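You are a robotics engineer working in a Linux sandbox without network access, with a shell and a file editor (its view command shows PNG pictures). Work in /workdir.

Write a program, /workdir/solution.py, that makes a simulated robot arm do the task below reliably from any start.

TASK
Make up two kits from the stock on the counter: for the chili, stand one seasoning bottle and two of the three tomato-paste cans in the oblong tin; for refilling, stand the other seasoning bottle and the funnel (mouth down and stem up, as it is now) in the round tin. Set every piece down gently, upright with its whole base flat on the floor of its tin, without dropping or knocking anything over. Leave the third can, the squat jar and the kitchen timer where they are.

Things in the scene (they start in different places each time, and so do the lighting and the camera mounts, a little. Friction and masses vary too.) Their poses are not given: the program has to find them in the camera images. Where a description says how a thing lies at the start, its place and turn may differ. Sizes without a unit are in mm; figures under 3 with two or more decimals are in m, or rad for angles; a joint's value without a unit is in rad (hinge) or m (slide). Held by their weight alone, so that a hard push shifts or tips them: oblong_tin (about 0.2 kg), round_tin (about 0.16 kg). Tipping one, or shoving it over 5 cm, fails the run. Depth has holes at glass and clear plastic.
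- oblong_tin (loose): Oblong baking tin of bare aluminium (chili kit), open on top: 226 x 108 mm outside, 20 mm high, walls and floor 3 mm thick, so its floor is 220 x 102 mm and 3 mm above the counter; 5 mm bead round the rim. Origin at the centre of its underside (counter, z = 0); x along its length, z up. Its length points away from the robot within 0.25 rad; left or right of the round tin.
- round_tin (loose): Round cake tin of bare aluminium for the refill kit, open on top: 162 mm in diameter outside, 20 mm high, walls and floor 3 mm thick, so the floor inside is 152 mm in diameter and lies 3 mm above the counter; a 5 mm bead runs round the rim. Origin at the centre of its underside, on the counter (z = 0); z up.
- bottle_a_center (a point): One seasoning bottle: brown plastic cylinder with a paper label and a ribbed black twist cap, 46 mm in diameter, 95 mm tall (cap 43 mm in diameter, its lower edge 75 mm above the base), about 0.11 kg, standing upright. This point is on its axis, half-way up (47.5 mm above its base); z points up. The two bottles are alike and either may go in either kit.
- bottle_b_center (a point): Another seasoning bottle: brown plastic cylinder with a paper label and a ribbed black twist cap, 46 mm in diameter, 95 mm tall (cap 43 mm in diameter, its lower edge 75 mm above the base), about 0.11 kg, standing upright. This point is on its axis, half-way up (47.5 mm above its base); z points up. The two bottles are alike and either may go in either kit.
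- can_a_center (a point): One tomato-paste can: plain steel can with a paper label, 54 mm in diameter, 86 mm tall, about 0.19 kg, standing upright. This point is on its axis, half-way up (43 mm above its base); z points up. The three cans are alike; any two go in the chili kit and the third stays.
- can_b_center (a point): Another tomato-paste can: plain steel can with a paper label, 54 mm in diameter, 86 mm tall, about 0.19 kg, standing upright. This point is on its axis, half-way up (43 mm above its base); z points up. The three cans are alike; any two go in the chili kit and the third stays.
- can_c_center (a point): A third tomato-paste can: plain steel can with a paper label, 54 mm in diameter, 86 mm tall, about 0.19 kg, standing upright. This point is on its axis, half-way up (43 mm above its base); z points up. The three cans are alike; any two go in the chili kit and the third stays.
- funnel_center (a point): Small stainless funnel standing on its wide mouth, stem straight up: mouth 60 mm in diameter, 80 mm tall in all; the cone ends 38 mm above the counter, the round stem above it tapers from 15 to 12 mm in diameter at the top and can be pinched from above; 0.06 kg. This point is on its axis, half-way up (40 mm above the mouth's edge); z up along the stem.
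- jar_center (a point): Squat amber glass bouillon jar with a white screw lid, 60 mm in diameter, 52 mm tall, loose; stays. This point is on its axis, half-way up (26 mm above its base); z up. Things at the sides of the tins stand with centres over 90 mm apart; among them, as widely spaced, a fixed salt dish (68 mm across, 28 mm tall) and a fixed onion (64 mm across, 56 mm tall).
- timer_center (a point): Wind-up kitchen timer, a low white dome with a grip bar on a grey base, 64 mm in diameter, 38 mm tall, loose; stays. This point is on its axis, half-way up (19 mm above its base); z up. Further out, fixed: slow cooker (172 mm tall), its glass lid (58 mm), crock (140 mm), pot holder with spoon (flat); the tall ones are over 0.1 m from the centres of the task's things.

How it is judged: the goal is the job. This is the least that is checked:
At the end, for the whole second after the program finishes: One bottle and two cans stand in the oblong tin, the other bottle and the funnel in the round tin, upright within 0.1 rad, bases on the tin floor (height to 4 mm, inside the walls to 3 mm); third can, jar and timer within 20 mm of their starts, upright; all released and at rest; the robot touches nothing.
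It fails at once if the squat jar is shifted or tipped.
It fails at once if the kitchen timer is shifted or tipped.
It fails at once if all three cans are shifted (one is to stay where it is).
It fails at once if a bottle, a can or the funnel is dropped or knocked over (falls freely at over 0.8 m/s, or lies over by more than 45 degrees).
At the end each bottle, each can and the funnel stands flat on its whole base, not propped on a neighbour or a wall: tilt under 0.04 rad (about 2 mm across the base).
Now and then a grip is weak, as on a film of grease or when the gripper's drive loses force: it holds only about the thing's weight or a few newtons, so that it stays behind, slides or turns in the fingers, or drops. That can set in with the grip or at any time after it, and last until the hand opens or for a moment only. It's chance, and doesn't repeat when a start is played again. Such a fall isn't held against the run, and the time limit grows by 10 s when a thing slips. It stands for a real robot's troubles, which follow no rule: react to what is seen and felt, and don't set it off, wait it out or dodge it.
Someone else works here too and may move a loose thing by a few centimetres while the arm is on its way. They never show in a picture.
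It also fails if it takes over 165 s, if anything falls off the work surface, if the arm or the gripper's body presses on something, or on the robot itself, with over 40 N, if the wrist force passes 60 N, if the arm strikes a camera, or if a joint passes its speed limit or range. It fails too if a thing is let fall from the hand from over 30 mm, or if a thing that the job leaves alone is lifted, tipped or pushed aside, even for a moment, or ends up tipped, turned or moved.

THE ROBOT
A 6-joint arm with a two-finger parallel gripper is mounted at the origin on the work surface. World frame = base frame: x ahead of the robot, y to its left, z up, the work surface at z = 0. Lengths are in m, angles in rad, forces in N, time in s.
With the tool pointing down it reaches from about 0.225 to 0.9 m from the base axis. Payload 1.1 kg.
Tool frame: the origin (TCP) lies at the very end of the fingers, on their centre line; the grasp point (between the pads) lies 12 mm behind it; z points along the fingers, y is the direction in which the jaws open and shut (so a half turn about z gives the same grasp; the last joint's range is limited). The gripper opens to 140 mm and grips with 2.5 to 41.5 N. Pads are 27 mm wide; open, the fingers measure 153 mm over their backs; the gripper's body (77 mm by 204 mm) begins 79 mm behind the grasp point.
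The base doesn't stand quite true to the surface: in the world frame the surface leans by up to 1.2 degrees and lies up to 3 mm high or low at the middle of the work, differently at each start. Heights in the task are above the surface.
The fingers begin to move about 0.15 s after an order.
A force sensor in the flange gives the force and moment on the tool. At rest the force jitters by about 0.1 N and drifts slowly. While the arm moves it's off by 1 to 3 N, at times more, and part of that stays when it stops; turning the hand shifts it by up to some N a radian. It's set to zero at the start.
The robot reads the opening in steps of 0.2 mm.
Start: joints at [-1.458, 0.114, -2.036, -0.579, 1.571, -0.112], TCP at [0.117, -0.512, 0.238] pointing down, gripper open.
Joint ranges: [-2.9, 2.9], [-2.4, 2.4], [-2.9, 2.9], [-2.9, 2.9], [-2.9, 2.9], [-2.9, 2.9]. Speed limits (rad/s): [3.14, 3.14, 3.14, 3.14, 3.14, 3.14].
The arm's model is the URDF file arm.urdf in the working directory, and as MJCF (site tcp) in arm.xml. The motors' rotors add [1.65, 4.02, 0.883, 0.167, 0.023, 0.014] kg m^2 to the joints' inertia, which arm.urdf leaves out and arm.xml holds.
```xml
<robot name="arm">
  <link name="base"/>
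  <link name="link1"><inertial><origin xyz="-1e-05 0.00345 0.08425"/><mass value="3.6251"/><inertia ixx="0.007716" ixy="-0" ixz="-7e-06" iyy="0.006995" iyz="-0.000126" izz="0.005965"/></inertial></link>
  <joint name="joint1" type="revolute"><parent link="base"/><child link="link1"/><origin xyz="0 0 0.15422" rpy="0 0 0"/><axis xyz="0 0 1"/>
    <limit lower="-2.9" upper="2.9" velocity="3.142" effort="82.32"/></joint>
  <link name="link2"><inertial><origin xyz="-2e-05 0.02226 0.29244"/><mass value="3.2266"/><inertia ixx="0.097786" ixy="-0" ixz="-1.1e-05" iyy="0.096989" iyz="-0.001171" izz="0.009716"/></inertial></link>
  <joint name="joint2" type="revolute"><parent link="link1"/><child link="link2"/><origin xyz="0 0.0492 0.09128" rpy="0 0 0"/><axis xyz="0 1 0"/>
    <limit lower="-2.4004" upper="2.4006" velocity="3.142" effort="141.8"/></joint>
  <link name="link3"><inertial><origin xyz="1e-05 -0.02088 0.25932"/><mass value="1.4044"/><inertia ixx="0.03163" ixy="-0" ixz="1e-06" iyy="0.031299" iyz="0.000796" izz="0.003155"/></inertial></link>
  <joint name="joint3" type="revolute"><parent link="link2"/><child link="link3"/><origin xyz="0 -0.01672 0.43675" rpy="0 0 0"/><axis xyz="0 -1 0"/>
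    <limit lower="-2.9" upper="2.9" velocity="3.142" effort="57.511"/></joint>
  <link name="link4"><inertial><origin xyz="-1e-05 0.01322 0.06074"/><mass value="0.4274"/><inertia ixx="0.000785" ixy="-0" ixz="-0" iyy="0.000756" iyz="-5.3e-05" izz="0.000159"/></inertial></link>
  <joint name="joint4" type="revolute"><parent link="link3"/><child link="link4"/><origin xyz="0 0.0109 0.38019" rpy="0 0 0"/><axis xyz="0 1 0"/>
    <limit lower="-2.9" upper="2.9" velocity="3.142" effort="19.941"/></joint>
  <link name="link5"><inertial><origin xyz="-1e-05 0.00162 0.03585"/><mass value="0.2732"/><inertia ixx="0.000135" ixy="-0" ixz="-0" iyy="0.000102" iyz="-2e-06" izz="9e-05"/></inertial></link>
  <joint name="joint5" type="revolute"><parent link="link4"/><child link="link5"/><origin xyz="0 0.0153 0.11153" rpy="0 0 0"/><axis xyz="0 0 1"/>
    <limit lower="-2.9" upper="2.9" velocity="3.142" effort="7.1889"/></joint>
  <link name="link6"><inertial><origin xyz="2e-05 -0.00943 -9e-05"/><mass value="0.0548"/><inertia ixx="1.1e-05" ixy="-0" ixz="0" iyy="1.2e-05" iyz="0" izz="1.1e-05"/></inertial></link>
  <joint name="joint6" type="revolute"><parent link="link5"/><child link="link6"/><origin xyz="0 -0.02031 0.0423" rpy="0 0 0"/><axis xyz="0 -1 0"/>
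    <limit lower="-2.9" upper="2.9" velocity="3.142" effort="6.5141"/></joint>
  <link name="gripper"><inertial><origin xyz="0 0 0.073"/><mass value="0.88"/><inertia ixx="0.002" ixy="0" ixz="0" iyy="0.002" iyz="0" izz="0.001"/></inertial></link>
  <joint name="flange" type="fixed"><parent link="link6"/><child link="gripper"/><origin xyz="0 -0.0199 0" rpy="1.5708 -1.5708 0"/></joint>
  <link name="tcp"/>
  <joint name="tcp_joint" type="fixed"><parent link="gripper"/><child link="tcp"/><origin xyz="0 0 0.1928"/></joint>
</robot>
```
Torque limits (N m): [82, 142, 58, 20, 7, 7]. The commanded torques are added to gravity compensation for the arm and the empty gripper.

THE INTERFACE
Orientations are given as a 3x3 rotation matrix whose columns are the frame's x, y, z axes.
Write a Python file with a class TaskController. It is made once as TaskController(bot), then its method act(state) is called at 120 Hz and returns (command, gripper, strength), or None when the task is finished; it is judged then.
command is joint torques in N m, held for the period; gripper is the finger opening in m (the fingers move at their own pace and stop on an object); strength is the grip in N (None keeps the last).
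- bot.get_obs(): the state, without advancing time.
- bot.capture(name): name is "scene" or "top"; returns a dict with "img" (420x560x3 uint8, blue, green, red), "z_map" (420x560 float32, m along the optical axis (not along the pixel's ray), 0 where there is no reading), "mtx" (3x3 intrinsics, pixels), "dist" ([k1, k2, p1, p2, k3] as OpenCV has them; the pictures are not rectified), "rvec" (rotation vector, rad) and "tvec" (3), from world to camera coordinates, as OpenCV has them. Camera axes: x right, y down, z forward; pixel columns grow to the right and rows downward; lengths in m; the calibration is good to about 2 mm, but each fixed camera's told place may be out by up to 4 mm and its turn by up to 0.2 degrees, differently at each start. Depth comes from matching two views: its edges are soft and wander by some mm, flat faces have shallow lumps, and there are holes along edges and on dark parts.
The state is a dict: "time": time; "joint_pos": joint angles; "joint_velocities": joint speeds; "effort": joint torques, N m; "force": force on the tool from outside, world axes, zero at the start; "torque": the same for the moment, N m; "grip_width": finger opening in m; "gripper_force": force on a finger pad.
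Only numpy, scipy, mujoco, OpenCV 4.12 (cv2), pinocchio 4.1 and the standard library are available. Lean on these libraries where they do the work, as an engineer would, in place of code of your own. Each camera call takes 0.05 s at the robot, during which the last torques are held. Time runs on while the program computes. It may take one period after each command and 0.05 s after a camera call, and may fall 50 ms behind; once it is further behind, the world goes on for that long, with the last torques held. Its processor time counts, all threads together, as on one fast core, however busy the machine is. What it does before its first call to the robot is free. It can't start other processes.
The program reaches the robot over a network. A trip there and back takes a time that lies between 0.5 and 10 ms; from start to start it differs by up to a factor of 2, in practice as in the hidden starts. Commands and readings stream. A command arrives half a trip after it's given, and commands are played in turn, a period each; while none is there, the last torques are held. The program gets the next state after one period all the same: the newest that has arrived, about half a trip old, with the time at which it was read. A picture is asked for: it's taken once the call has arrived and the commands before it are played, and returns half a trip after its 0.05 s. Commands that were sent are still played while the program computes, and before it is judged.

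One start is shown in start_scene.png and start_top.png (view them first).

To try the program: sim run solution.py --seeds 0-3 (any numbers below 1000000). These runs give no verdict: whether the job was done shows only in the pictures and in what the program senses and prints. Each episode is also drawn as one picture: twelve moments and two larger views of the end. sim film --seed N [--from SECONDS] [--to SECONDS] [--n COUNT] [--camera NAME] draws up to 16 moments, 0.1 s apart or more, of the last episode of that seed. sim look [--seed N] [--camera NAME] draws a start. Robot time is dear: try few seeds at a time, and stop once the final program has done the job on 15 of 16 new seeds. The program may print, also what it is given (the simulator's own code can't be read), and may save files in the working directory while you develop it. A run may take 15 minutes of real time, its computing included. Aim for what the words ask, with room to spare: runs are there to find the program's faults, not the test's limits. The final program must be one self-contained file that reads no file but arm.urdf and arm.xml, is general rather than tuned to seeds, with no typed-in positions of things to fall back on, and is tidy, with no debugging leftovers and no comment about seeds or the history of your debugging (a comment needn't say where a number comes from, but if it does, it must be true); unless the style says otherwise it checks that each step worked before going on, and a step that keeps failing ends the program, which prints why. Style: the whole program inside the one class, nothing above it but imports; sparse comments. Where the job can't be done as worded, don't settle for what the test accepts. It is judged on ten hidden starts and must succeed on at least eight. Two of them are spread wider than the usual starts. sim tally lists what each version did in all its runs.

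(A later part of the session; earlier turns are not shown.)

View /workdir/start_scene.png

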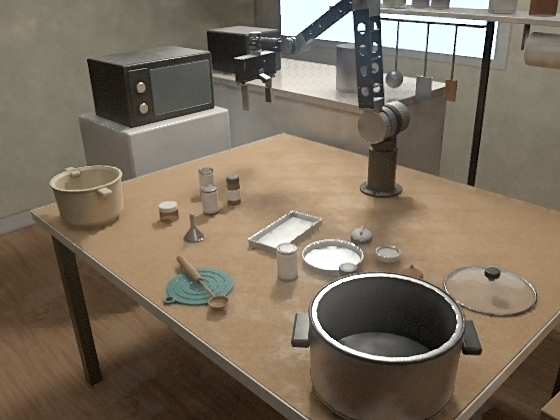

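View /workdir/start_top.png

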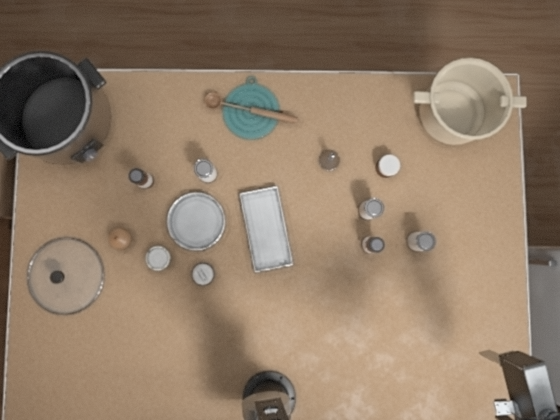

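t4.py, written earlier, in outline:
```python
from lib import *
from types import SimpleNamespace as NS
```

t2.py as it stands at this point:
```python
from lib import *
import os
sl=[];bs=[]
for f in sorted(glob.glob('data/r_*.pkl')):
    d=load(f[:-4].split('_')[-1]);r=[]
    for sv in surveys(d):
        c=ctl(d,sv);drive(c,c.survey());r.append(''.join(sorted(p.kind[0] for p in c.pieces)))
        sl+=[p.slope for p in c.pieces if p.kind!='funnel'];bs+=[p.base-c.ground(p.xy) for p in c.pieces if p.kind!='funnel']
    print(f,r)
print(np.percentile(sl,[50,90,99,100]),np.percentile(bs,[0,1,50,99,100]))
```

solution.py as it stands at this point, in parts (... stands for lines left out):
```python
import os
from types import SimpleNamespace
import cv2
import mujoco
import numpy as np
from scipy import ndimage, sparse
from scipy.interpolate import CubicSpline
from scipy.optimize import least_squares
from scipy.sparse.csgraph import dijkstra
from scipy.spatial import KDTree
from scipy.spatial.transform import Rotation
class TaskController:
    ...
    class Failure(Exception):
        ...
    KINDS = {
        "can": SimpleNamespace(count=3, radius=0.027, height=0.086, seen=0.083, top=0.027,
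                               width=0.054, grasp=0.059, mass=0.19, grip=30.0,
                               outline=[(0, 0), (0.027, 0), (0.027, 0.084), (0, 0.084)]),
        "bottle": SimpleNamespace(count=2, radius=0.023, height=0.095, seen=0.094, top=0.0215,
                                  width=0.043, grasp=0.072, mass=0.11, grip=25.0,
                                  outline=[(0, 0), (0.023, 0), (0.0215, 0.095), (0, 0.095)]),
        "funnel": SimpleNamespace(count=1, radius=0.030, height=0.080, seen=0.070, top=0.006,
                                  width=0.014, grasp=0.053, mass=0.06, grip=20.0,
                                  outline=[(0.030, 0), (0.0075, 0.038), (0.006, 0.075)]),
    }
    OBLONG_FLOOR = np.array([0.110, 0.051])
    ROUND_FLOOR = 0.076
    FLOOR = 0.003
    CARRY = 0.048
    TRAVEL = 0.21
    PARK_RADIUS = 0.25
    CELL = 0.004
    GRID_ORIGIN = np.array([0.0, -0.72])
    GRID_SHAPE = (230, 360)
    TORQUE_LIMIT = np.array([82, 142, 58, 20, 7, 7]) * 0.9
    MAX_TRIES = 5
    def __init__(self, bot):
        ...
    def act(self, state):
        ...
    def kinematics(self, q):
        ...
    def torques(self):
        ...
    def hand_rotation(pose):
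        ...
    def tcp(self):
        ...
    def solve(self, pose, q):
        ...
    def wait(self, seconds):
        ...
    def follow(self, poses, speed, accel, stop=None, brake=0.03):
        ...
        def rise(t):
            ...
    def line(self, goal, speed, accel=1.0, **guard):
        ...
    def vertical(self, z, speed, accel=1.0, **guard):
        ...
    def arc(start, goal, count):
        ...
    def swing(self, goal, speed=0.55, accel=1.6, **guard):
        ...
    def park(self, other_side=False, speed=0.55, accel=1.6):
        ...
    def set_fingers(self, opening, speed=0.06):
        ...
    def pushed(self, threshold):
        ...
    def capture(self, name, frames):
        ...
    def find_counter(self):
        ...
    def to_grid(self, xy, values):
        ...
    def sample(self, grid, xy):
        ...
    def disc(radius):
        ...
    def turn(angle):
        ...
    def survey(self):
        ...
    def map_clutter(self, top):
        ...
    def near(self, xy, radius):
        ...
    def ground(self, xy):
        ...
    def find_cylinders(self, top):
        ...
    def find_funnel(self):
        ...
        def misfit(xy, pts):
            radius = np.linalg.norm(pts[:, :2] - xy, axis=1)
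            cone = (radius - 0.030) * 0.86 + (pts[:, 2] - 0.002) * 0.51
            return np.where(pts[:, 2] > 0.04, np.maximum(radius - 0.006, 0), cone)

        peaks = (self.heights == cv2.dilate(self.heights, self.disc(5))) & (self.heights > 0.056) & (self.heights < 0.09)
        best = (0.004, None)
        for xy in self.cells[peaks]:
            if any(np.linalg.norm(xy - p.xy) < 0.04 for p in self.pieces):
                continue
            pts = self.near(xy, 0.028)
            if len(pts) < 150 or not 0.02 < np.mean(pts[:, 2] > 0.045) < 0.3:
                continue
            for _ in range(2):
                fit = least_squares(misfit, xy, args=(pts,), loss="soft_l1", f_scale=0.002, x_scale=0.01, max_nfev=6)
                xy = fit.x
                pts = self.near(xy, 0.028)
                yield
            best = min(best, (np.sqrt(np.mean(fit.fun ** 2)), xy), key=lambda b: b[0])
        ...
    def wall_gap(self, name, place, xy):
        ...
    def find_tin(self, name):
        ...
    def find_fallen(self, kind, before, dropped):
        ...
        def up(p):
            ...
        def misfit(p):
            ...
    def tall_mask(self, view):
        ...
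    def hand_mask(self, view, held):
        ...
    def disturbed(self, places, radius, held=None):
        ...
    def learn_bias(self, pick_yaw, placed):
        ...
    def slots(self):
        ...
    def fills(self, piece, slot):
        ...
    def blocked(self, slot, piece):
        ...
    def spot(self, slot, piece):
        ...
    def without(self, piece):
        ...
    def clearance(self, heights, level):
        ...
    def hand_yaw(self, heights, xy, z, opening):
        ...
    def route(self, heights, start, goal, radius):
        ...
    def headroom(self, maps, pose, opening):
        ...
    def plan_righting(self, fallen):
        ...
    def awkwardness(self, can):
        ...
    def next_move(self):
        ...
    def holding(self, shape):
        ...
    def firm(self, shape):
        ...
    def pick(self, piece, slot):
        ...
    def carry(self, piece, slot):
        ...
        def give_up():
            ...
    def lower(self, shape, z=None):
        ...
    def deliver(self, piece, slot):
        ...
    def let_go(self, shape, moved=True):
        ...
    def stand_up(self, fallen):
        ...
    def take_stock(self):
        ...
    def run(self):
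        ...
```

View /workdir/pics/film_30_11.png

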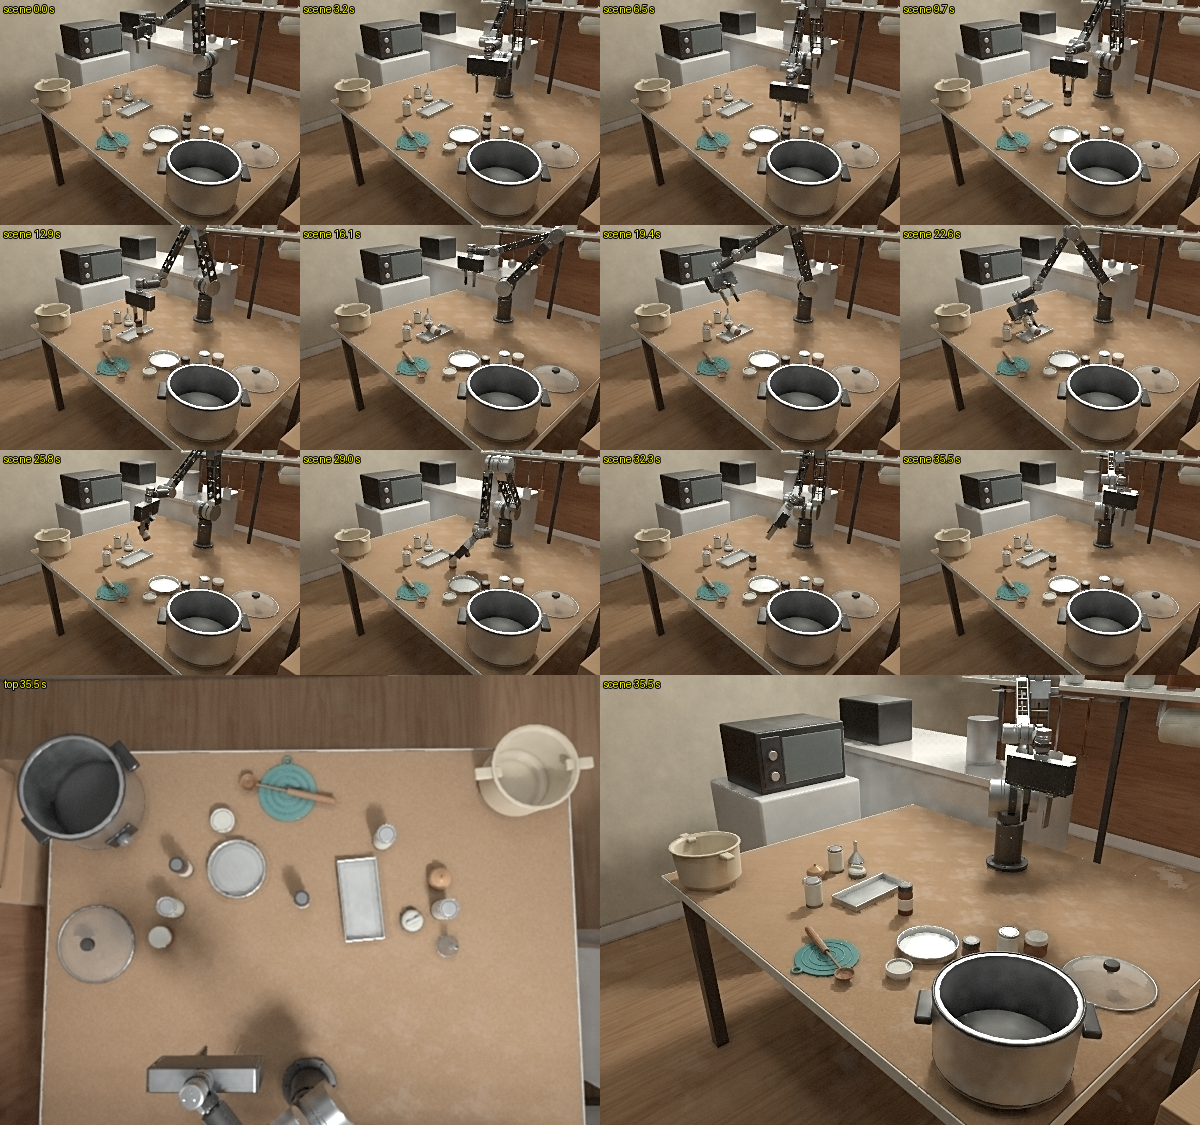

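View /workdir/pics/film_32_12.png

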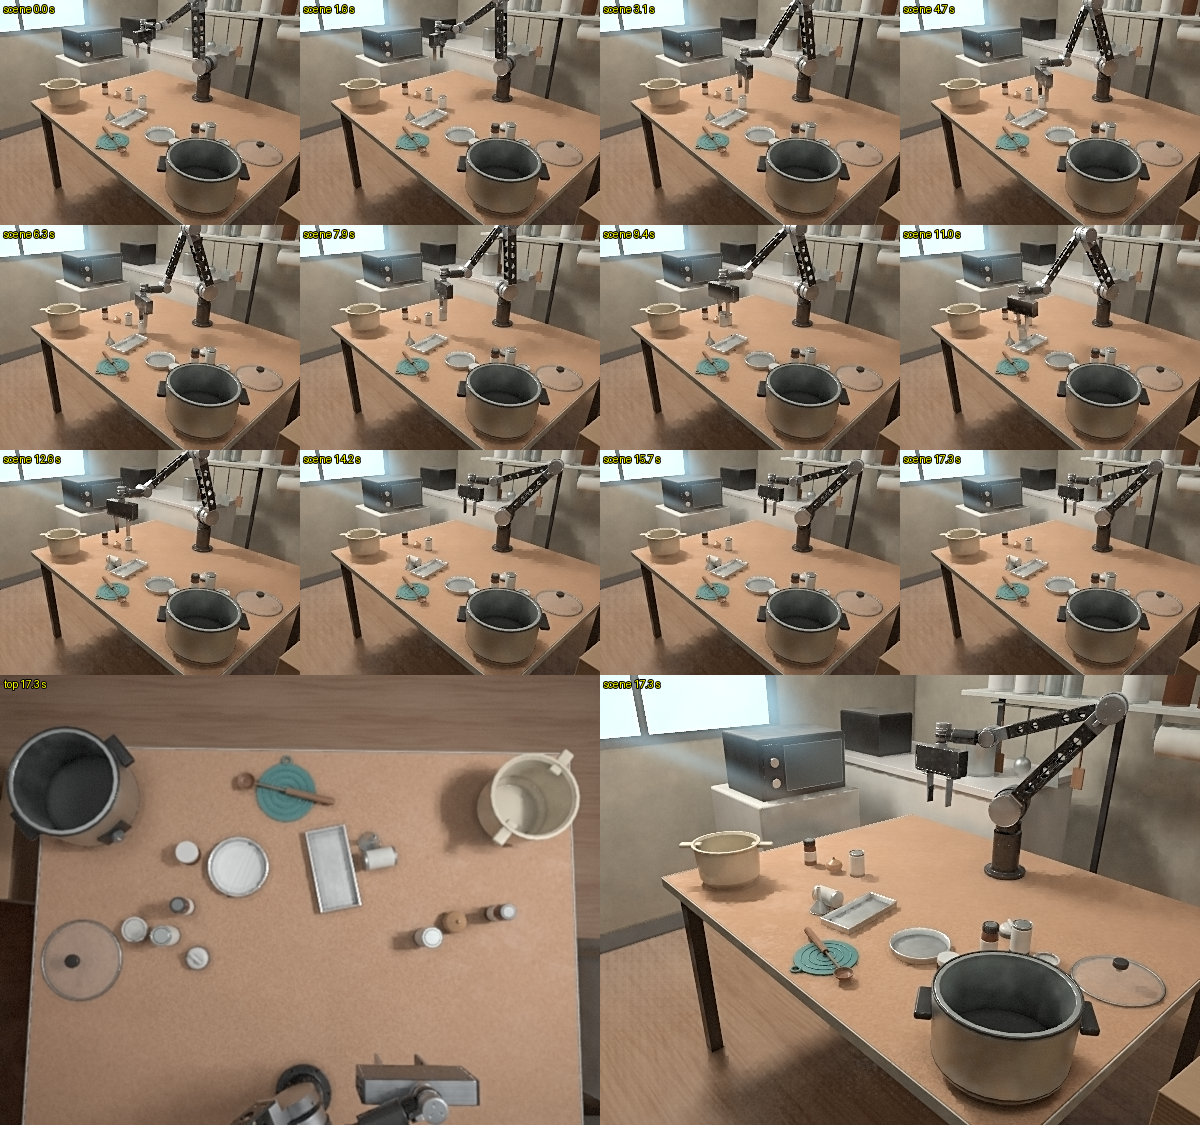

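```bash
cd /workdir; mkexp(){ (cat dev.py exp_tail.py; echo "KIND='$2';OFF=$3") > $1; }
mkexp e2.py can -0.006; mkexp e3.py funnel 0.02
sim run e2.py --seeds 10 >o2 & sim run e3.py --seeds 14 > o3; wait; cat o2 o3
```

```text
seed 10: ran (35.27 s)
  peaks (forces smoothed over 0.04 s; joint_speed as a share of its limit): {'wrist_N': 2.87, 'joint_speed': 0.57}
  printed:
      1.10 SEE bottle(586,199,b2) can(559,-351,b2) can(459,-358,b-0) can(437,295,b1) bottle(370,-350,b1) funnel(522,368,b0) oblong[0.494 0.075 0.125] round[ 0.641 -0.2    0.   ] n=6
      7.75 pick can [437. 295.]  w 53.5
    can: rehearsed drop on the rim
     15.42 SEE n=5
     16.27 SEE n=5
     16.57 FALLEN can [0.497 0.06  0.036] [ 0.19 -0.96  0.2 ]
     17.32   plan [ 0.496  0.061  0.033 -1.377  0.889] [ 0.512 -0.082  0.042 -1.647 -0.478] 0.09
     29.65 lower [512. -83.] from 151 dz -4.1 w 54.4 least 0.0
    fallen can: set down upright
     33.97 SEE can(511,-80,b1) n=6
    Both kits are complete.
    data/r_1799219115_22441.pkl
seed 10 drawn, picture: /workdir/pics/film_33_10.png
1 run
seed 14: ran (34.89 s)
  peaks (forces smoothed over 0.04 s; joint_speed as a share of its limit): {'wrist_N': 1.88, 'joint_speed': 0.57}
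  printed:
      1.11 SEE can(622,-305,b1) can(466,349,b1) can(356,391,b0) bottle(349,272,b-1) bottle(338,-345,b1) funnel(434,-493,b0) oblong[0.458 0.146 0.179] round[ 0.6   -0.025  0.   ] n=6
      6.87 pick funnel [ 434. -493.]  w 12.9
    funnel: rehearsed drop on the rim
     15.97 SEE n=5
     16.82 SEE n=5
     17.12 FALLEN funnel [ 0.606 -0.139  0.05 ] [ 0.05 -0.46  0.89]
     17.99   plan [ 0.607 -0.145  0.061 -1.473  0.32 ] [ 0.48  -0.177  0.053 -1.587 -0.16 ] 0.049999999999999996
     29.51 lower [ 480. -177.] from 157 dz -0.1 w 12.9 least 0.0
    fallen funnel: set down upright
     33.59 SEE funnel(482,-178,b0) n=6
    Both kits are complete.
    data/r_1799219122_22440.pkl
seed 14 drawn, picture: /workdir/pics/film_34_14.png
1 run
```

```bash
cd /workdir; cat > t8.py <<'E'
import re
src=open('solution.py').read().replace("            best = min(best, (np.sqrt(np.mean(fit.fun ** 2)), xy)","            self.dbg=getattr(self,'dbg',[])+[(np.sqrt(np.mean(fit.fun**2)),np.percentile(abs(fit.fun),75),np.mean(pts[:,2]>.045),len(pts),pts[:,2].max())]\n            best = min(best, (np.sqrt(np.mean(fit.fun ** 2)), xy)")
import solution;exec(src,solution.__dict__)
from t4 import *
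import copy
A=[];B=[];cnt=[]
for f in sorted(glob.glob('data/r_*.pkl'))[:8]:
    d=load(f[:-4].split('_')[-1]);L=d['log'];S=surveys(d);cs=[]
    for sv in S:
        c=ctl(d,sv);drive(c,c.survey());cs.append(c);g=sorted(c.dbg);A.append(g[0]);B+=g[1:]
    for ch in checks(d):
        k=max(i for i,sv in enumerate(S) if sv['t']<ch['t']);c=cs[k];r=L[np.searchsorted(L[:,0],ch['t'])]
        c.pose=r[42:47];c.state=dict(time=0,joint_pos=r[1:7],grip_width=r[37])
        if not ch['scene']:ch['scene']=S[k]['scene']
        c.bot=Bot(ch)
        if r[38]<1:p=min(c.pieces,key=lambda p:np.linalg.norm(p.xy-c.pose[:2]));continue
        nm=min(c.tins,key=lambda t:np.linalg.norm(c.tins[t][:2]-c.pose[:2]));o=c.views['top'];row=[]
        m=(c.wall_gap(nm,c.tins[nm],o.points[...,:2])>-.012)&(o.height<.025)&o.valid
        for sh in((7,0),(-7,0),(0,7),(0,-7)):
            v=copy.deepcopy(o);h=np.where(m,0,o.height);h=np.maximum(h,np.roll(np.where(m,o.height,0),sh,(0,1)));v.height=h.astype(np.float32);v.points[...,2]=h
            c.views['top']=v;row.append(int(drive(c,c.disturbed([c.tins[nm][:2]],.16,p))))
        c.views['top']=o;cnt.append(row)
print(np.percentile(A,[0,50,100],axis=0).round(4),np.round(B,4)[:10],np.mean(cnt,0),len(cnt))
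E
OMP_NUM_THREADS=1 python t8.py; cat solution.py
```

```text
[[1.300e-03 1.400e-03 8.020e-02 2.620e+02 7.070e-02]
 [2.000e-03 1.900e-03 1.165e-01 2.895e+02 7.340e-02]
 [3.400e-03 3.700e-03 1.488e-01 3.190e+02 7.830e-02]] [[6.200e-03 6.200e-03 1.098e-01 1.730e+02 8.760e-02]] [0.9047619  0.88095238 1.         1.        ] 42
import os
from types import SimpleNamespace

import cv2
import mujoco
import numpy as np
from scipy import ndimage, sparse
from scipy.interpolate import CubicSpline
from scipy.optimize import least_squares
from scipy.sparse.csgraph import dijkstra
from scipy.spatial import KDTree
from scipy.spatial.transform import Rotation


class TaskController:
    """Look, move one piece, look again, until both kits are complete.

    The job is a generator that yields once per control period. Places are in the
    counter's frame (z = 0 on its surface); a hand pose is (x, y, z, yaw, pitch).
    """

    class Failure(Exception):
        pass

    # seen: the top's height in the depth; top: its radius; grasp: the fingertips' height;
    # outline: (radius, height) from the base to the top.
    KINDS = {
        "can": SimpleNamespace(count=3, radius=0.027, height=0.086, seen=0.083, top=0.027,
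                               width=0.054, grasp=0.059, mass=0.19, grip=30.0,
                               outline=[(0, 0), (0.027, 0), (0.027, 0.084), (0, 0.084)]),
        "bottle": SimpleNamespace(count=2, radius=0.023, height=0.095, seen=0.094, top=0.0215,
                                  width=0.043, grasp=0.072, mass=0.11, grip=25.0,
                                  outline=[(0, 0), (0.023, 0), (0.0215, 0.095), (0, 0.095)]),
        "funnel": SimpleNamespace(count=1, radius=0.030, height=0.080, seen=0.070, top=0.006,
                                  width=0.014, grasp=0.053, mass=0.06, grip=20.0,
                                  outline=[(0.030, 0), (0.0075, 0.038), (0.006, 0.075)]),
    }
    OBLONG_FLOOR = np.array([0.110, 0.051])
    ROUND_FLOOR = 0.076
    FLOOR = 0.003
    CARRY = 0.048
    TRAVEL = 0.21
    PARK_RADIUS = 0.25
    CELL = 0.004
    GRID_ORIGIN = np.array([0.0, -0.72])
    GRID_SHAPE = (230, 360)
    TORQUE_LIMIT = np.array([82, 142, 58, 20, 7, 7]) * 0.9
    MAX_TRIES = 5

    def __init__(self, bot):
        self.bot = bot
        path = os.path.join(os.path.dirname(os.path.abspath(__file__)), "arm.xml")
        self.model = mujoco.MjModel.from_xml_path(path if os.path.exists(path) else "arm.xml")
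        self.model.opt.gravity[:] = 0
        self.data = mujoco.MjData(self.model)
        self.cells = np.moveaxis(np.indices(self.GRID_SHAPE), 0, -1) * self.CELL + self.GRID_ORIGIN
        self.counter_rot, self.counter_pos = np.eye(3), np.zeros(3)
        self.bias, self.bias_cov = np.zeros(2), np.eye(2) * 0.004 ** 2
        self.rays, self.views, self.tins = {}, {}, {}
        self.state = self.q_ref = self.pose = self.spare = self.released = None
        self.cloud = self.unnamed = self.heights = self.clutter = self.pieces = None
        self.v_ref, self.a_ref, self.integral, self.force = np.zeros(6), np.zeros(6), np.zeros(6), np.zeros(3)
        self.opening, self.strength, self.payload = 0.14, 20.0, 0.0
        self.dt, self.least_grip = 1 / 120, 0.0
        self.job = self.run()

    def act(self, state):
        if self.state is None:
            self.q_ref = np.array(state["joint_pos"])
        else:
            self.dt = float(np.clip(state["time"] - self.state["time"], 0, 0.02))
        self.state = state
        self.force += 0.3 * (np.asarray(state["force"]) - self.force)
        self.least_grip = min(self.least_grip, state["gripper_force"])
        try:
            next(self.job)
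        except StopIteration:
            return None
        except self.Failure as failure:
            print("Stopped:", failure)
            return None
        return self.torques(), self.opening, self.strength

    # Arm

    def kinematics(self, q):
        self.data.qpos[:] = q
        mujoco.mj_kinematics(self.model, self.data)
        mujoco.mj_comPos(self.model, self.data)
        jac = np.zeros((6, 6))
        mujoco.mj_jacSite(self.model, self.data, jac[:3], jac[3:], 0)
        return self.data.site_xpos[0].copy(), self.data.site_xmat[0].reshape(3, 3).copy(), jac

    def torques(self):
        q, v = self.state["joint_pos"], self.state["joint_velocities"]
        jac = self.kinematics(q)[2]
        mujoco.mj_forward(self.model, self.data)
        mass = np.zeros((6, 6))
        mujoco.mj_fullM(self.model, self.data, mass)
        self.data.qvel[:] = self.v_ref
        mujoco.mj_forward(self.model, self.data)
        error = self.q_ref - q
        spring = 400 * mass @ error + np.array([0, 0, 0, 20, 15, 6]) * error
        damper = (32 * mass + np.diag([0, 0, 0, 0.4, 0.3, 0.15])) @ (self.v_ref - v)
        limit = np.array([6, 8, 6, 2, 1, 0.6])
        self.integral = np.clip(self.integral + 4 * spring * self.dt, -limit, limit)
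        tau = mass @ self.a_ref + self.data.qfrc_bias + spring + damper + self.integral
        tau += jac[2] * 9.81 * self.payload
        return np.clip(tau, -self.TORQUE_LIMIT, self.TORQUE_LIMIT)

    @staticmethod
    def hand_rotation(pose):
        return Rotation.from_euler("ZYX", [pose[3], pose[4], np.pi]).as_matrix()

    def tcp(self):
        return (self.kinematics(self.state["joint_pos"])[0] - self.counter_pos) @ self.counter_rot + np.r_[self.bias, 0]

    def solve(self, pose, q):
        goal = self.counter_rot @ (pose[:3] - np.r_[self.bias, 0]) + self.counter_pos
        goal_rot = self.counter_rot @ self.hand_rotation(pose)
        for _ in range(20):
            pos, rot, jac = self.kinematics(q)
            error = np.r_[goal - pos, cv2.Rodrigues(goal_rot @ rot.T)[0].ravel()]
            step = np.linalg.solve(jac, error)
            q = q + step * min(1, 0.3 / max(np.abs(step).max(), 1e-9))
            if np.abs(error).max() < 1e-3:
                return q if np.all(np.abs(q) < self.model.jnt_range[:, 1] - 0.04) else None
        return None

    def wait(self, seconds):
        end = self.state["time"] + seconds
        while self.state["time"] < end:
            yield

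    def follow(self, poses, speed, accel, stop=None, brake=0.03):
        """Run along the poses; returns False if stop() ended the move early."""
        poses = np.array(poses)
        steps = np.linalg.norm(np.diff(poses, axis=0) * [1, 1, 1, 0.12, 0.25], axis=1)
        if steps.sum() < 1e-4:
            return True
        knots = np.r_[0, np.cumsum(steps + 1e-7)]
        joints = [self.q_ref]
        for i, pose in enumerate(poses[1:]):
            joints.append(self.solve(pose, joints[-1]))
            if joints[-1] is None:
                raise self.Failure(f"the pose {pose.round(3)} is out of reach")
            if i % 12 == 11:
                yield
        curve = CubicSpline(knots, np.c_[joints, poses])
        length = knots[-1]
        speed = min(speed, 1.8 / np.abs(curve(knots, 1)[:, :6]).max(), np.sqrt(accel * length / 1.6))
        ramp = max(1.57 * speed / accel, 0.12)
        speed = min(speed, length / ramp)
        total = length / speed + ramp

        def rise(t):
            phase = np.pi * np.clip(t / ramp, 0, 1)
            return speed * np.array([(phase - np.sin(phase)) * ramp / (2 * np.pi) + max(t - ramp, 0),
                                     (1 - np.cos(phase)) / 2, np.pi * np.sin(phase) / (2 * ramp)])

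        t, rate, stopped = 0.0, 1.0, False
        while t < total and rate > 0:
            stopped = stopped or bool(stop and stop())
            if stopped:
                rate = max(rate - self.dt / brake, 0)
            t = min(t + rate * self.dt, total)
            s, ds, dds = rise(t) - rise(t - total + ramp)
            point, slope, bend = curve(s), curve(s, 1)[:6], curve(s, 2)[:6]
            self.q_ref, self.pose = point[:6], point[6:]
            self.v_ref = slope * ds * rate
            self.a_ref = (slope * dds + bend * ds ** 2) * rate ** 2
            yield
        self.v_ref, self.a_ref = np.zeros(6), np.zeros(6)
        return not stopped

    def line(self, goal, speed, accel=1.0, **guard):
        count = 4 + int(np.abs((goal - self.pose) * [1, 1, 1, 0.2, 0.2]).max() / 0.025)
        return (yield from self.follow(np.linspace(self.pose, goal, count), speed, accel, **guard))

    def vertical(self, z, speed, accel=1.0, **guard):
        return (yield from self.line(np.r_[self.pose[:2], z, self.pose[3:]], speed, accel, **guard))

    @staticmethod
    def arc(start, goal, count):
        """Poses on an arc about the base."""
        polar = np.linspace(*[np.r_[np.hypot(*p[:2]), np.arctan2(p[1], p[0]), p[2:]] for p in (start, goal)], count)
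        return np.c_[polar[:, 0] * np.cos(polar[:, 1]), polar[:, 0] * np.sin(polar[:, 1]), polar[:, 2:]]

    def swing(self, goal, speed=0.55, accel=1.6, **guard):
        return (yield from self.follow(self.arc(self.pose, goal, 24), speed, accel, **guard))

    def park(self, other_side=False, speed=0.55, accel=1.6):
        """Clear the cameras' view of the work."""
        if self.pose[2] < self.TRAVEL:
            yield from self.vertical(self.TRAVEL, speed / 2, accel)
        bearing = np.arctan2(self.pose[1], self.pose[0])
        side = np.clip(abs(bearing), 0.9, 1.3) * (1 if (bearing > 0) != other_side else -1)
        xy = self.PARK_RADIUS * np.array([np.cos(side), np.sin(side)])
        yield from self.swing(np.r_[xy, self.TRAVEL + 0.03, 0, 0], speed, accel)

    def set_fingers(self, opening, speed=0.06):
        self.opening = self.state["grip_width"]
        while self.opening != opening and (opening > self.opening or self.state["gripper_force"] < 1):
            self.opening = float(np.clip(opening, self.opening - speed * self.dt, self.opening + speed * self.dt))
            yield
        self.opening = opening
        yield from self.wait(0.2)
        end, width = self.state["time"] + 3, np.inf
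        while abs(self.state["grip_width"] - width) > 3e-4 and self.state["time"] < end:
            width = self.state["grip_width"]
            yield from self.wait(0.1)

    def pushed(self, threshold):
        base = self.force.copy()
        return lambda: self.force[2] - base[2] > threshold

    # Perception

    def capture(self, name, frames):
        """Average some frames into points in the counter's frame."""
        total = count = 0
        for _ in range(frames):
            shot = self.bot.capture(name)
            total, count = total + shot["z_map"], count + (shot["z_map"] > 0).astype(np.float32)
            yield
            yield
        if name not in self.rays:
            pixels = np.moveaxis(np.indices(total.shape, np.float32)[::-1], 0, -1)
            flat = cv2.undistortPoints(pixels.reshape(-1, 1, 2), shot["mtx"], shot["dist"])
            self.rays[name] = np.dstack([flat.reshape(pixels.shape), np.ones_like(total)])
            yield
        rot = cv2.Rodrigues(shot["rvec"])[0] @ self.counter_rot
        shift = np.ravel(shot["tvec"]) + cv2.Rodrigues(shot["rvec"])[0] @ self.counter_pos
        eye = -rot.T @ shift
        depth = total / np.maximum(count, 1)
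        points = cv2.transform(self.rays[name] * depth[..., None], np.c_[rot.T, eye])
        yield
        return SimpleNamespace(name=name, points=points, height=np.ascontiguousarray(points[..., 2]), depth=depth,
                               valid=count > frames / 2, image=shot["img"], eye=eye, rot=rot,
                               camera=(cv2.Rodrigues(rot)[0], shift, shot["mtx"], shot["dist"]))

    def find_counter(self):
        view = yield from self.capture("top", 3)
        pts = view.points[::3, ::3][view.valid[::3, ::3]].astype(float)
        reach = np.hypot(pts[:, 0], pts[:, 1])
        pts = pts[(pts[:, 0] > 0.15) & (reach < 0.75) & (np.abs(pts[:, 2]) < 0.03)]
        design, near = np.c_[pts[:, :2], np.ones(len(pts))], np.ones(len(pts), bool)
        for tolerance in (0.01, 0.005, 0.003, 0.0025, 0.0025):
            plane = np.linalg.lstsq(design[near], pts[near, 2], rcond=None)[0]
            near = np.abs(design @ plane - pts[:, 2]) < tolerance
        self.counter_rot = Rotation.from_rotvec([plane[1], -plane[0], 0]).as_matrix()
        self.counter_pos = np.array([0, 0, plane[2]])
        pos, rot, _ = self.kinematics(self.q_ref)
        rot = self.counter_rot.T @ rot
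        self.pose = np.r_[(pos - self.counter_pos) @ self.counter_rot, np.arctan2(rot[1, 0], rot[0, 0]), 0]

    def to_grid(self, xy, values):
        index = np.rint((xy - self.GRID_ORIGIN) / self.CELL).astype(int)
        inside = np.all((index >= 0) & (index < self.GRID_SHAPE), axis=1)
        grid = np.full(self.GRID_SHAPE[0] * self.GRID_SHAPE[1], -1, np.float32)
        np.maximum.at(grid, index[inside] @ [self.GRID_SHAPE[1], 1], values[inside].astype(np.float32))
        return grid.reshape(self.GRID_SHAPE)

    def sample(self, grid, xy):
        index = np.clip(np.rint((xy - self.GRID_ORIGIN) / self.CELL).astype(int), 0, np.subtract(self.GRID_SHAPE, 1))
        return grid[index[..., 0], index[..., 1]]

    @staticmethod
    def disc(radius):
        return cv2.getStructuringElement(cv2.MORPH_ELLIPSE, (2 * int(round(radius)) + 1,) * 2)

    @staticmethod
    def turn(angle):
        return np.array([[np.cos(angle), -np.sin(angle)], [np.sin(angle), np.cos(angle)]])

    def survey(self):
        yield from self.wait(0.1)
        top = yield from self.capture("top", 4)
        self.views = {"top": top, "scene": (yield from self.capture("scene", 2))}
        raised = top.valid & (top.height > 0.005) & (top.height < 0.2)
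        self.cloud = top.points[raised].astype(float)
        self.heights = np.maximum(self.to_grid(self.cloud[:, :2], self.cloud[:, 2]), 0)
        yield
        for name in ("oblong", "round"):
            yield from self.find_tin(name)
        self.pieces = []
        yield from self.find_cylinders(top)
        yield from self.find_funnel()
        yield from self.map_clutter(top)

    def map_clutter(self, top):
        """Heights of all but the pieces, whose soft edges trail behind them in the depth."""
        pts = self.cloud
        for piece in self.pieces:
            shape = self.KINDS[piece.kind]
            at_top = top.eye[:2] + (pts[:, :2] - top.eye[:2]) * ((shape.seen - top.eye[2]) / (pts[:, 2:] - top.eye[2]))
            trail = (np.linalg.norm(at_top - piece.xy, axis=1) < shape.top + 0.012) & (pts[:, 2] < shape.height + 0.01)
            pts = pts[~trail & (np.linalg.norm(pts[:, :2] - piece.xy, axis=1) > shape.radius + 0.009)]
            yield
        self.unnamed = pts
        self.clutter = np.maximum(self.to_grid(pts[:, :2], pts[:, 2]), 0)
        # Wide holes in the depth are glass: count them as 60 mm tall.
        glass = cv2.morphologyEx((~top.valid).astype(np.uint8), cv2.MORPH_OPEN, self.disc(5)) > 0
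        rays = self.rays["top"][glass] @ top.rot
        spots = top.eye + rays * ((0.02 - top.eye[2]) / rays[:, 2:])
        self.clutter = np.maximum(self.clutter, self.to_grid(spots[:, :2], np.full(len(spots), 0.06)))
        yield
< truncated lines 311-566 >
...ay round the things on the counter, and the heights of what lies under it."""
        room = self.clearance(heights, 0.026) - radius
        tall = self.clearance(heights, 0.12)
        cost = 1 + 6 * np.clip(1 - room / 0.045, 0, 1) ** 2 + 60 * (room < 0.008)
        cost += 1.5 * (self.clearance(heights, 0.011) < radius) + 20 * (tall < 0.115)
        reach = np.linalg.norm(self.cells, axis=-1)
        cost = (cost + 200 * ((reach < 0.26) | (reach > 0.78)))[::2, ::2]
        yield
        nodes = np.arange(cost.size).reshape(cost.shape)
        moves = np.array([(0, 1), (1, 0), (1, 1), (1, -1), (1, 2), (2, 1), (1, -2), (2, -1)])
        tails = nodes[:-2, 2:-2].ravel()
        heads = tails[:, None] + moves @ [cost.shape[1], 1]
        weights = (cost.ravel()[tails, None] + cost.ravel()[heads]) * np.linalg.norm(moves, axis=1)
        graph = sparse.csr_matrix((weights.ravel(), (np.repeat(tails, len(moves)), heads.ravel())), (cost.size,) * 2)
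        yield
        first, node = (nodes[tuple(np.rint((p - self.GRID_ORIGIN) / (2 * self.CELL)).astype(int))] for p in (start, goal))
        previous = dijkstra(graph, directed=False, indices=first, return_predecessors=True)[1]
        for _ in range(3):
            yield
        path = [goal]
        while previous[node] >= 0 and previous[node] != first:
            node = previous[node]
            path.append(self.cells[::2, ::2][np.unravel_index(node, cost.shape)])
        path = np.array(path + [start])[::-1]
        arc = np.r_[0, np.cumsum(np.linalg.norm(np.diff(path, axis=0), axis=1))]
        even = np.linspace(0, arc[-1], 4 + int(arc[-1] / 0.01))
        path = np.column_stack([np.interp(even, arc, column) for column in path.T])
        padded = np.pad(path, ((8, 8), (0, 0)), "reflect", reflect_type="odd")
        path = ndimage.gaussian_filter1d(padded, 1.8, axis=0)[8:-8]
        return path, self.sample(cv2.dilate(heights, self.disc((radius + 0.004) / self.CELL)), path)

    def headroom(self, maps, pose, opening):
        """How far fingers, body and wrist stay above the height maps with the hand leaning."""
        q = self.q_ref
        for step in self.arc(self.pose, pose, 7)[1:]:
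            q = self.solve(step, q)
            if q is None:
                return -1.0
        self.kinematics(q)
        wrist = (self.data.xpos[4:7] - self.counter_pos) @ self.counter_rot - [0, 0, 0.06]
        fingers = np.array([(x, s * (opening / 2 + 0.003), z) for x in (-0.0135, 0.0135) for s in (-1, 1)
                            for z in np.linspace(-0.08, 0, 9)])
        body = np.array([(x, y, z) for x in (-0.039, 0, 0.039) for y in np.linspace(-0.102, 0.102, 9)
                         for z in (-0.09, -0.13, -0.17)])
        parts = [p @ self.hand_rotation(pose).T + pose[:3] for p in (fingers, body)] + [wrist]
        return min(weight * np.min(p[:, 2] - self.sample(heights, p[:, :2])) for weight, p, heights in zip((5, 1, 1), parts, maps))

    def plan_righting(self, fallen):
        """Hand poses to grip a fallen piece and to stand it on free counter, and the opening to use."""
        shape = self.KINDS[fallen.kind]
        heights = self.without(None)
        heights = np.where(fallen.footprint, np.minimum(heights, self.FLOOR), heights).astype(np.float32)
        maps = [cv2.dilate(heights, self.disc(cells)) for cells in (1, 4, 20)]
        reach = np.linalg.norm(self.cells, axis=-1)
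        free = (self.clearance(heights, 0.011) > 0.085) & (reach > 0.33) & (reach < 0.62) & (self.cells[..., 0] > 0.24)
        spots = self.cells[::8, ::8][free[::8, ::8]]
        spots = spots[np.argsort(np.linalg.norm(spots - fallen.middle[:2], axis=1))][:40:3]
        along = shape.grasp + 0.005 if fallen.kind == "funnel" or fallen.tilt < 0.9 else shape.height / 2 + 0.003
        grip = fallen.middle + (along - shape.height / 2) * fallen.axis
        bearing = np.arctan2(grip[1], grip[0])
        twist = (fallen.heading - bearing + np.pi / 2) % np.pi - np.pi / 2
        sign = np.sign(np.cos(bearing + twist - fallen.heading))
        best = (0.008, None)
        for lean in np.linspace(max(fallen.tilt - 1.3, 0), min(fallen.tilt, 1.3), 7):
            take = np.r_[grip, bearing + twist, sign * lean]
            take[:3] += 0.005 * self.hand_rotation(take)[:, 2]
            take[2] = max(take[2], 0.007 + 0.0135 * np.sin(lean))
            room, opening = max((min(self.headroom(maps, take, shape.width + extra), 0.03), shape.width + extra)
                                for extra in (0.014, 0.024, 0.036))
            for spot in spots if room > best[0] else ():
                yield
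                stand = np.r_[spot, along, np.arctan2(spot[1], spot[0]) + twist, sign * (lean - fallen.tilt)]
                stand[:3] += 0.005 * self.hand_rotation(stand)[:, 2]
                score = min(room, self.headroom(maps, stand, shape.width + 0.026)) - 0.005 * abs(lean - 0.6 * fallen.tilt)
                if score > best[0]:
                    best = (score, (take, stand, opening))
            yield
        if best[1] is None:
            raise self.Failure(f"there is no room to stand the fallen {fallen.kind} up")
        return best[1]

    def awkwardness(self, can):
        room = self.hand_yaw(self.without(can), can.xy, self.KINDS["can"].grasp, 0.09)[1]
        return np.linalg.norm(can.xy - self.tins["oblong"][:2]) + (room < 0.012)

    def next_move(self):
        """The next piece and its slot, or None when both kits are complete."""
        cans = [p for p in self.pieces if p.kind == "can"]
        if self.spare is None:
            spare = max(cans, key=self.awkwardness)
        else:
            spare = min(cans, key=lambda p: np.linalg.norm(p.xy - self.spare))
        self.spare = spare.xy
        slots = self.slots()
        empty = [s for s in slots if not any(self.fills(p, s) for p in self.pieces)]
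        stock = [p for p in self.pieces if p is not spare and not any(self.fills(p, s) for s in slots)]
        options = []
        for piece in stock:
            fitting = [s for s in empty if s.kind == piece.kind]
            rivals = [p for p in stock if p.kind == piece.kind and p is not piece]
            for slot in fitting:
                blocked = self.blocked(slot, piece)
                own = np.linalg.norm(piece.xy - slot.xy)
                rest = sum(np.linalg.norm(p.xy - s.xy) for p in rivals for s in fitting if s is not slot)
                options.append(SimpleNamespace(piece=piece, slot=slot, length=own, pair=own + rest + 10 * blocked))
        options = [o for o in options if o.pair <= 1e-6 + min(p.pair for p in options if p.piece.kind == o.piece.kind)]
        if not options:
            return None
        move = min(options, key=lambda o: o.length + 10 * (o.pair > 10))
        if move.pair > 10:
            raise self.Failure("the places still to fill are blocked")
        return move

    # The job: each step returns what went wrong, or None.

    def holding(self, shape):
        return self.state["grip_width"] > shape.width - 0.006

    def firm(self, shape):
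        return self.holding(shape) and self.state["gripper_force"] > 0.5 * shape.grip

    def pick(self, piece, slot):
        shape, heights = self.KINDS[piece.kind], self.without(piece)
        z = shape.grasp + self.ground(piece.xy)
        for extra in (0.05, 0.036, 0.024, 0.016):
            opening = max(shape.width, 0.03) + extra
            yaw, room = self.hand_yaw(heights, piece.xy, z, opening)
            yield
            if room > 0.016:
                break
        if room < 0.004:
            raise self.Failure(f"there is no room for the hand at the {piece.kind}")
        path, _ = yield from self.route(heights, piece.xy, slot.xy, shape.radius)
        self.opening, self.strength = opening, shape.grip
        yield from self.swing(np.r_[piece.xy, self.TRAVEL, yaw, 0])
        yield from self.vertical(0.115, 0.25, 1.5)
        if (yield from self.disturbed(path, 0.13)):
            return "something has moved"
        if not (yield from self.vertical(z, 0.05, 0.4, stop=self.pushed(4.0))):
            return "a finger met something"
        if (yield from self.disturbed(path, 0.13)):
            return "something has moved"
        yield from self.set_fingers(0.0)
        if abs(self.state["grip_width"] - shape.width) > 0.0045 or not self.firm(shape):
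            return "the grip is not sound"

    def carry(self, piece, slot):
        """Take the piece to just above its slot, low and round the other things."""
        shape, heights = self.KINDS[piece.kind], self.without(piece)
        goal = self.spot(slot, piece)
        yaw, _ = self.hand_yaw(heights, goal, shape.grasp, shape.width + 0.03)
        yield
        path, under = yield from self.route(heights, self.pose[:2], goal, shape.radius)
        z = max(self.pose[2], shape.grasp + max(self.CARRY, under.max() + 0.028))
        clear = ndimage.maximum_filter1d(under, 4, origin=-2, mode="nearest") < 0.009
        weakened = False

        def give_up():
            nonlocal weakened
            weakened = weakened or not self.firm(shape)
            here = np.argmin(np.linalg.norm(path - self.pose[:2], axis=1))
            return not self.holding(shape) or (weakened and clear[here])

        self.payload = shape.mass
        poses = np.c_[path, np.full(len(path), z), np.linspace(self.pose[3], yaw, len(path)), np.zeros(len(path))]
        if ((yield from self.vertical(z, 0.1, 0.5, stop=lambda: not self.firm(shape), brake=0.08))
                and (yield from self.follow(poses, 0.16, 0.5, stop=give_up, brake=0.2))):
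            return None
        if not self.holding(shape):
            return "it slipped from the fingers"
        yield from self.lower(shape)
        return "the grip weakened"

    def lower(self, shape, z=None):
        """Feel for the ground; returns how much too high the piece came to rest."""
        z = z or shape.grasp + self.ground(self.pose[:2])
        if self.pose[2] > z + 0.06:
            yield from self.vertical(z + 0.045, 0.12, 0.6, stop=self.pushed(6.0))
        if self.pose[2] < z + 0.007 or (yield from self.vertical(z + 0.007, 0.04, 0.3, stop=self.pushed(4.0))):
            yield from self.wait(0.1)
            yield from self.vertical(z - 0.007, 0.01, 0.2, stop=self.pushed(1.5 + 9.81 * shape.mass))
        return self.tcp()[2] - z

    def deliver(self, piece, slot):
        """Carry and set down; if the tin seems to have moved, step back and find it again."""
        shape = self.KINDS[piece.kind]
        for last in (False, False, True):
            problem = yield from self.carry(piece, slot)
            if problem:
                return problem
            moved = self.firm(shape) and (yield from self.disturbed([self.tins[slot.tin][:2]], 0.16, piece))
            if not self.holding(shape):
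                return "it slipped from the fingers"
            if not moved or last:
                early = (yield from self.lower(shape)) > 0.01
                # Meeting the floor early is to be expected of a piece that has slid in the fingers.
                if not early or self.least_grip < 0.7 * shape.grip or last:
                    return None
            yield from self.park(speed=0.35, accel=0.8)
            yield from self.survey()
            if not self.holding(shape):
                return "it slipped from the fingers"
            free = [s for s in self.slots() if (s.kind, s.tin) == (slot.kind, slot.tin) and not self.blocked(s, piece)]
            if not free:
                raise self.Failure(f"the place for the {piece.kind} is taken")
            slot = min(free, key=lambda s: np.linalg.norm(s.xy - slot.xy))

    def let_go(self, shape, moved=True):
        self.payload = 0.0
        if moved:
            self.released = self.pose.copy()
        if self.opening == 0:
            yield from self.set_fingers(shape.width + 0.026, 0.1)

    def stand_up(self, fallen):
        shape = self.KINDS[fallen.kind]
        take, stand, self.opening = yield from self.plan_righting(fallen)
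        self.strength = shape.grip
        yield from self.swing(np.r_[take[:2], self.TRAVEL, take[3:]])
        yield from self.vertical(take[2] + 0.07, 0.2)
        if not (yield from self.vertical(take[2], 0.05, 0.4, stop=self.pushed(4.0))):
            return "a finger met something"
        yield from self.set_fingers(0.0)
        if not self.firm(shape):
            return "the grip is not sound"
        self.payload = shape.mass
        if not (yield from self.vertical(self.TRAVEL, 0.15, 0.6, stop=lambda: not self.firm(shape), brake=0.1)):
            yield from self.lower(shape, take[2])
            return "the grip weakened"
        yield from self.swing(np.r_[stand[:2], self.TRAVEL, stand[3:]], 0.3, 0.7)
        if not self.holding(shape):
            return "it slipped from the fingers"
        yield from self.lower(shape, stand[2])

    def take_stock(self):
        """Survey until every piece is seen standing, righting any that is not."""
        before = self.clutter
        for attempt in range(self.MAX_TRIES):
            yield from self.survey()
            counts = {kind: sum(p.kind == kind for p in self.pieces) for kind in self.KINDS}
            if all(counts[kind] == shape.count for kind, shape in self.KINDS.items()):
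                return
            missing = [kind for kind, shape in self.KINDS.items() if counts[kind] < shape.count]
            fallen = None
            if missing and attempt and before is not None:
                fallen = yield from self.find_fallen(missing[0], before, self.released[:2])
            if fallen:
                problem = yield from self.stand_up(fallen)
                print(f"fallen {fallen.kind}: {problem or 'set down upright'}")
                yield from self.let_go(self.KINDS[fallen.kind], moved=not problem)
            if attempt:
                yield from self.park(other_side=not fallen)
        raise self.Failure(f"not every piece is seen standing: {counts}")

    def run(self):
        yield from self.find_counter()
        yield from self.take_stock()
        setbacks = 0
        while True:
            move = self.next_move()
            if move is None:
                print("Both kits are complete.")
                return
            if setbacks >= self.MAX_TRIES:
                raise self.Failure(f"{setbacks} tries in a row failed")
            problem = yield from self.pick(move.piece, move.slot)
            self.least_grip, pick_yaw = self.state["gripper_force"], self.pose[3]
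            problem = problem or (yield from self.deliver(move.piece, move.slot))
            if problem:
                print(f"{move.piece.kind}: {problem}")
            setbacks = setbacks + 1 if problem else 0
            yield from self.let_go(self.KINDS[move.piece.kind])
            placed = self.released
            yield from self.park()
            yield from self.take_stock()
            if not problem:
                self.learn_bias(pick_yaw, placed)
```

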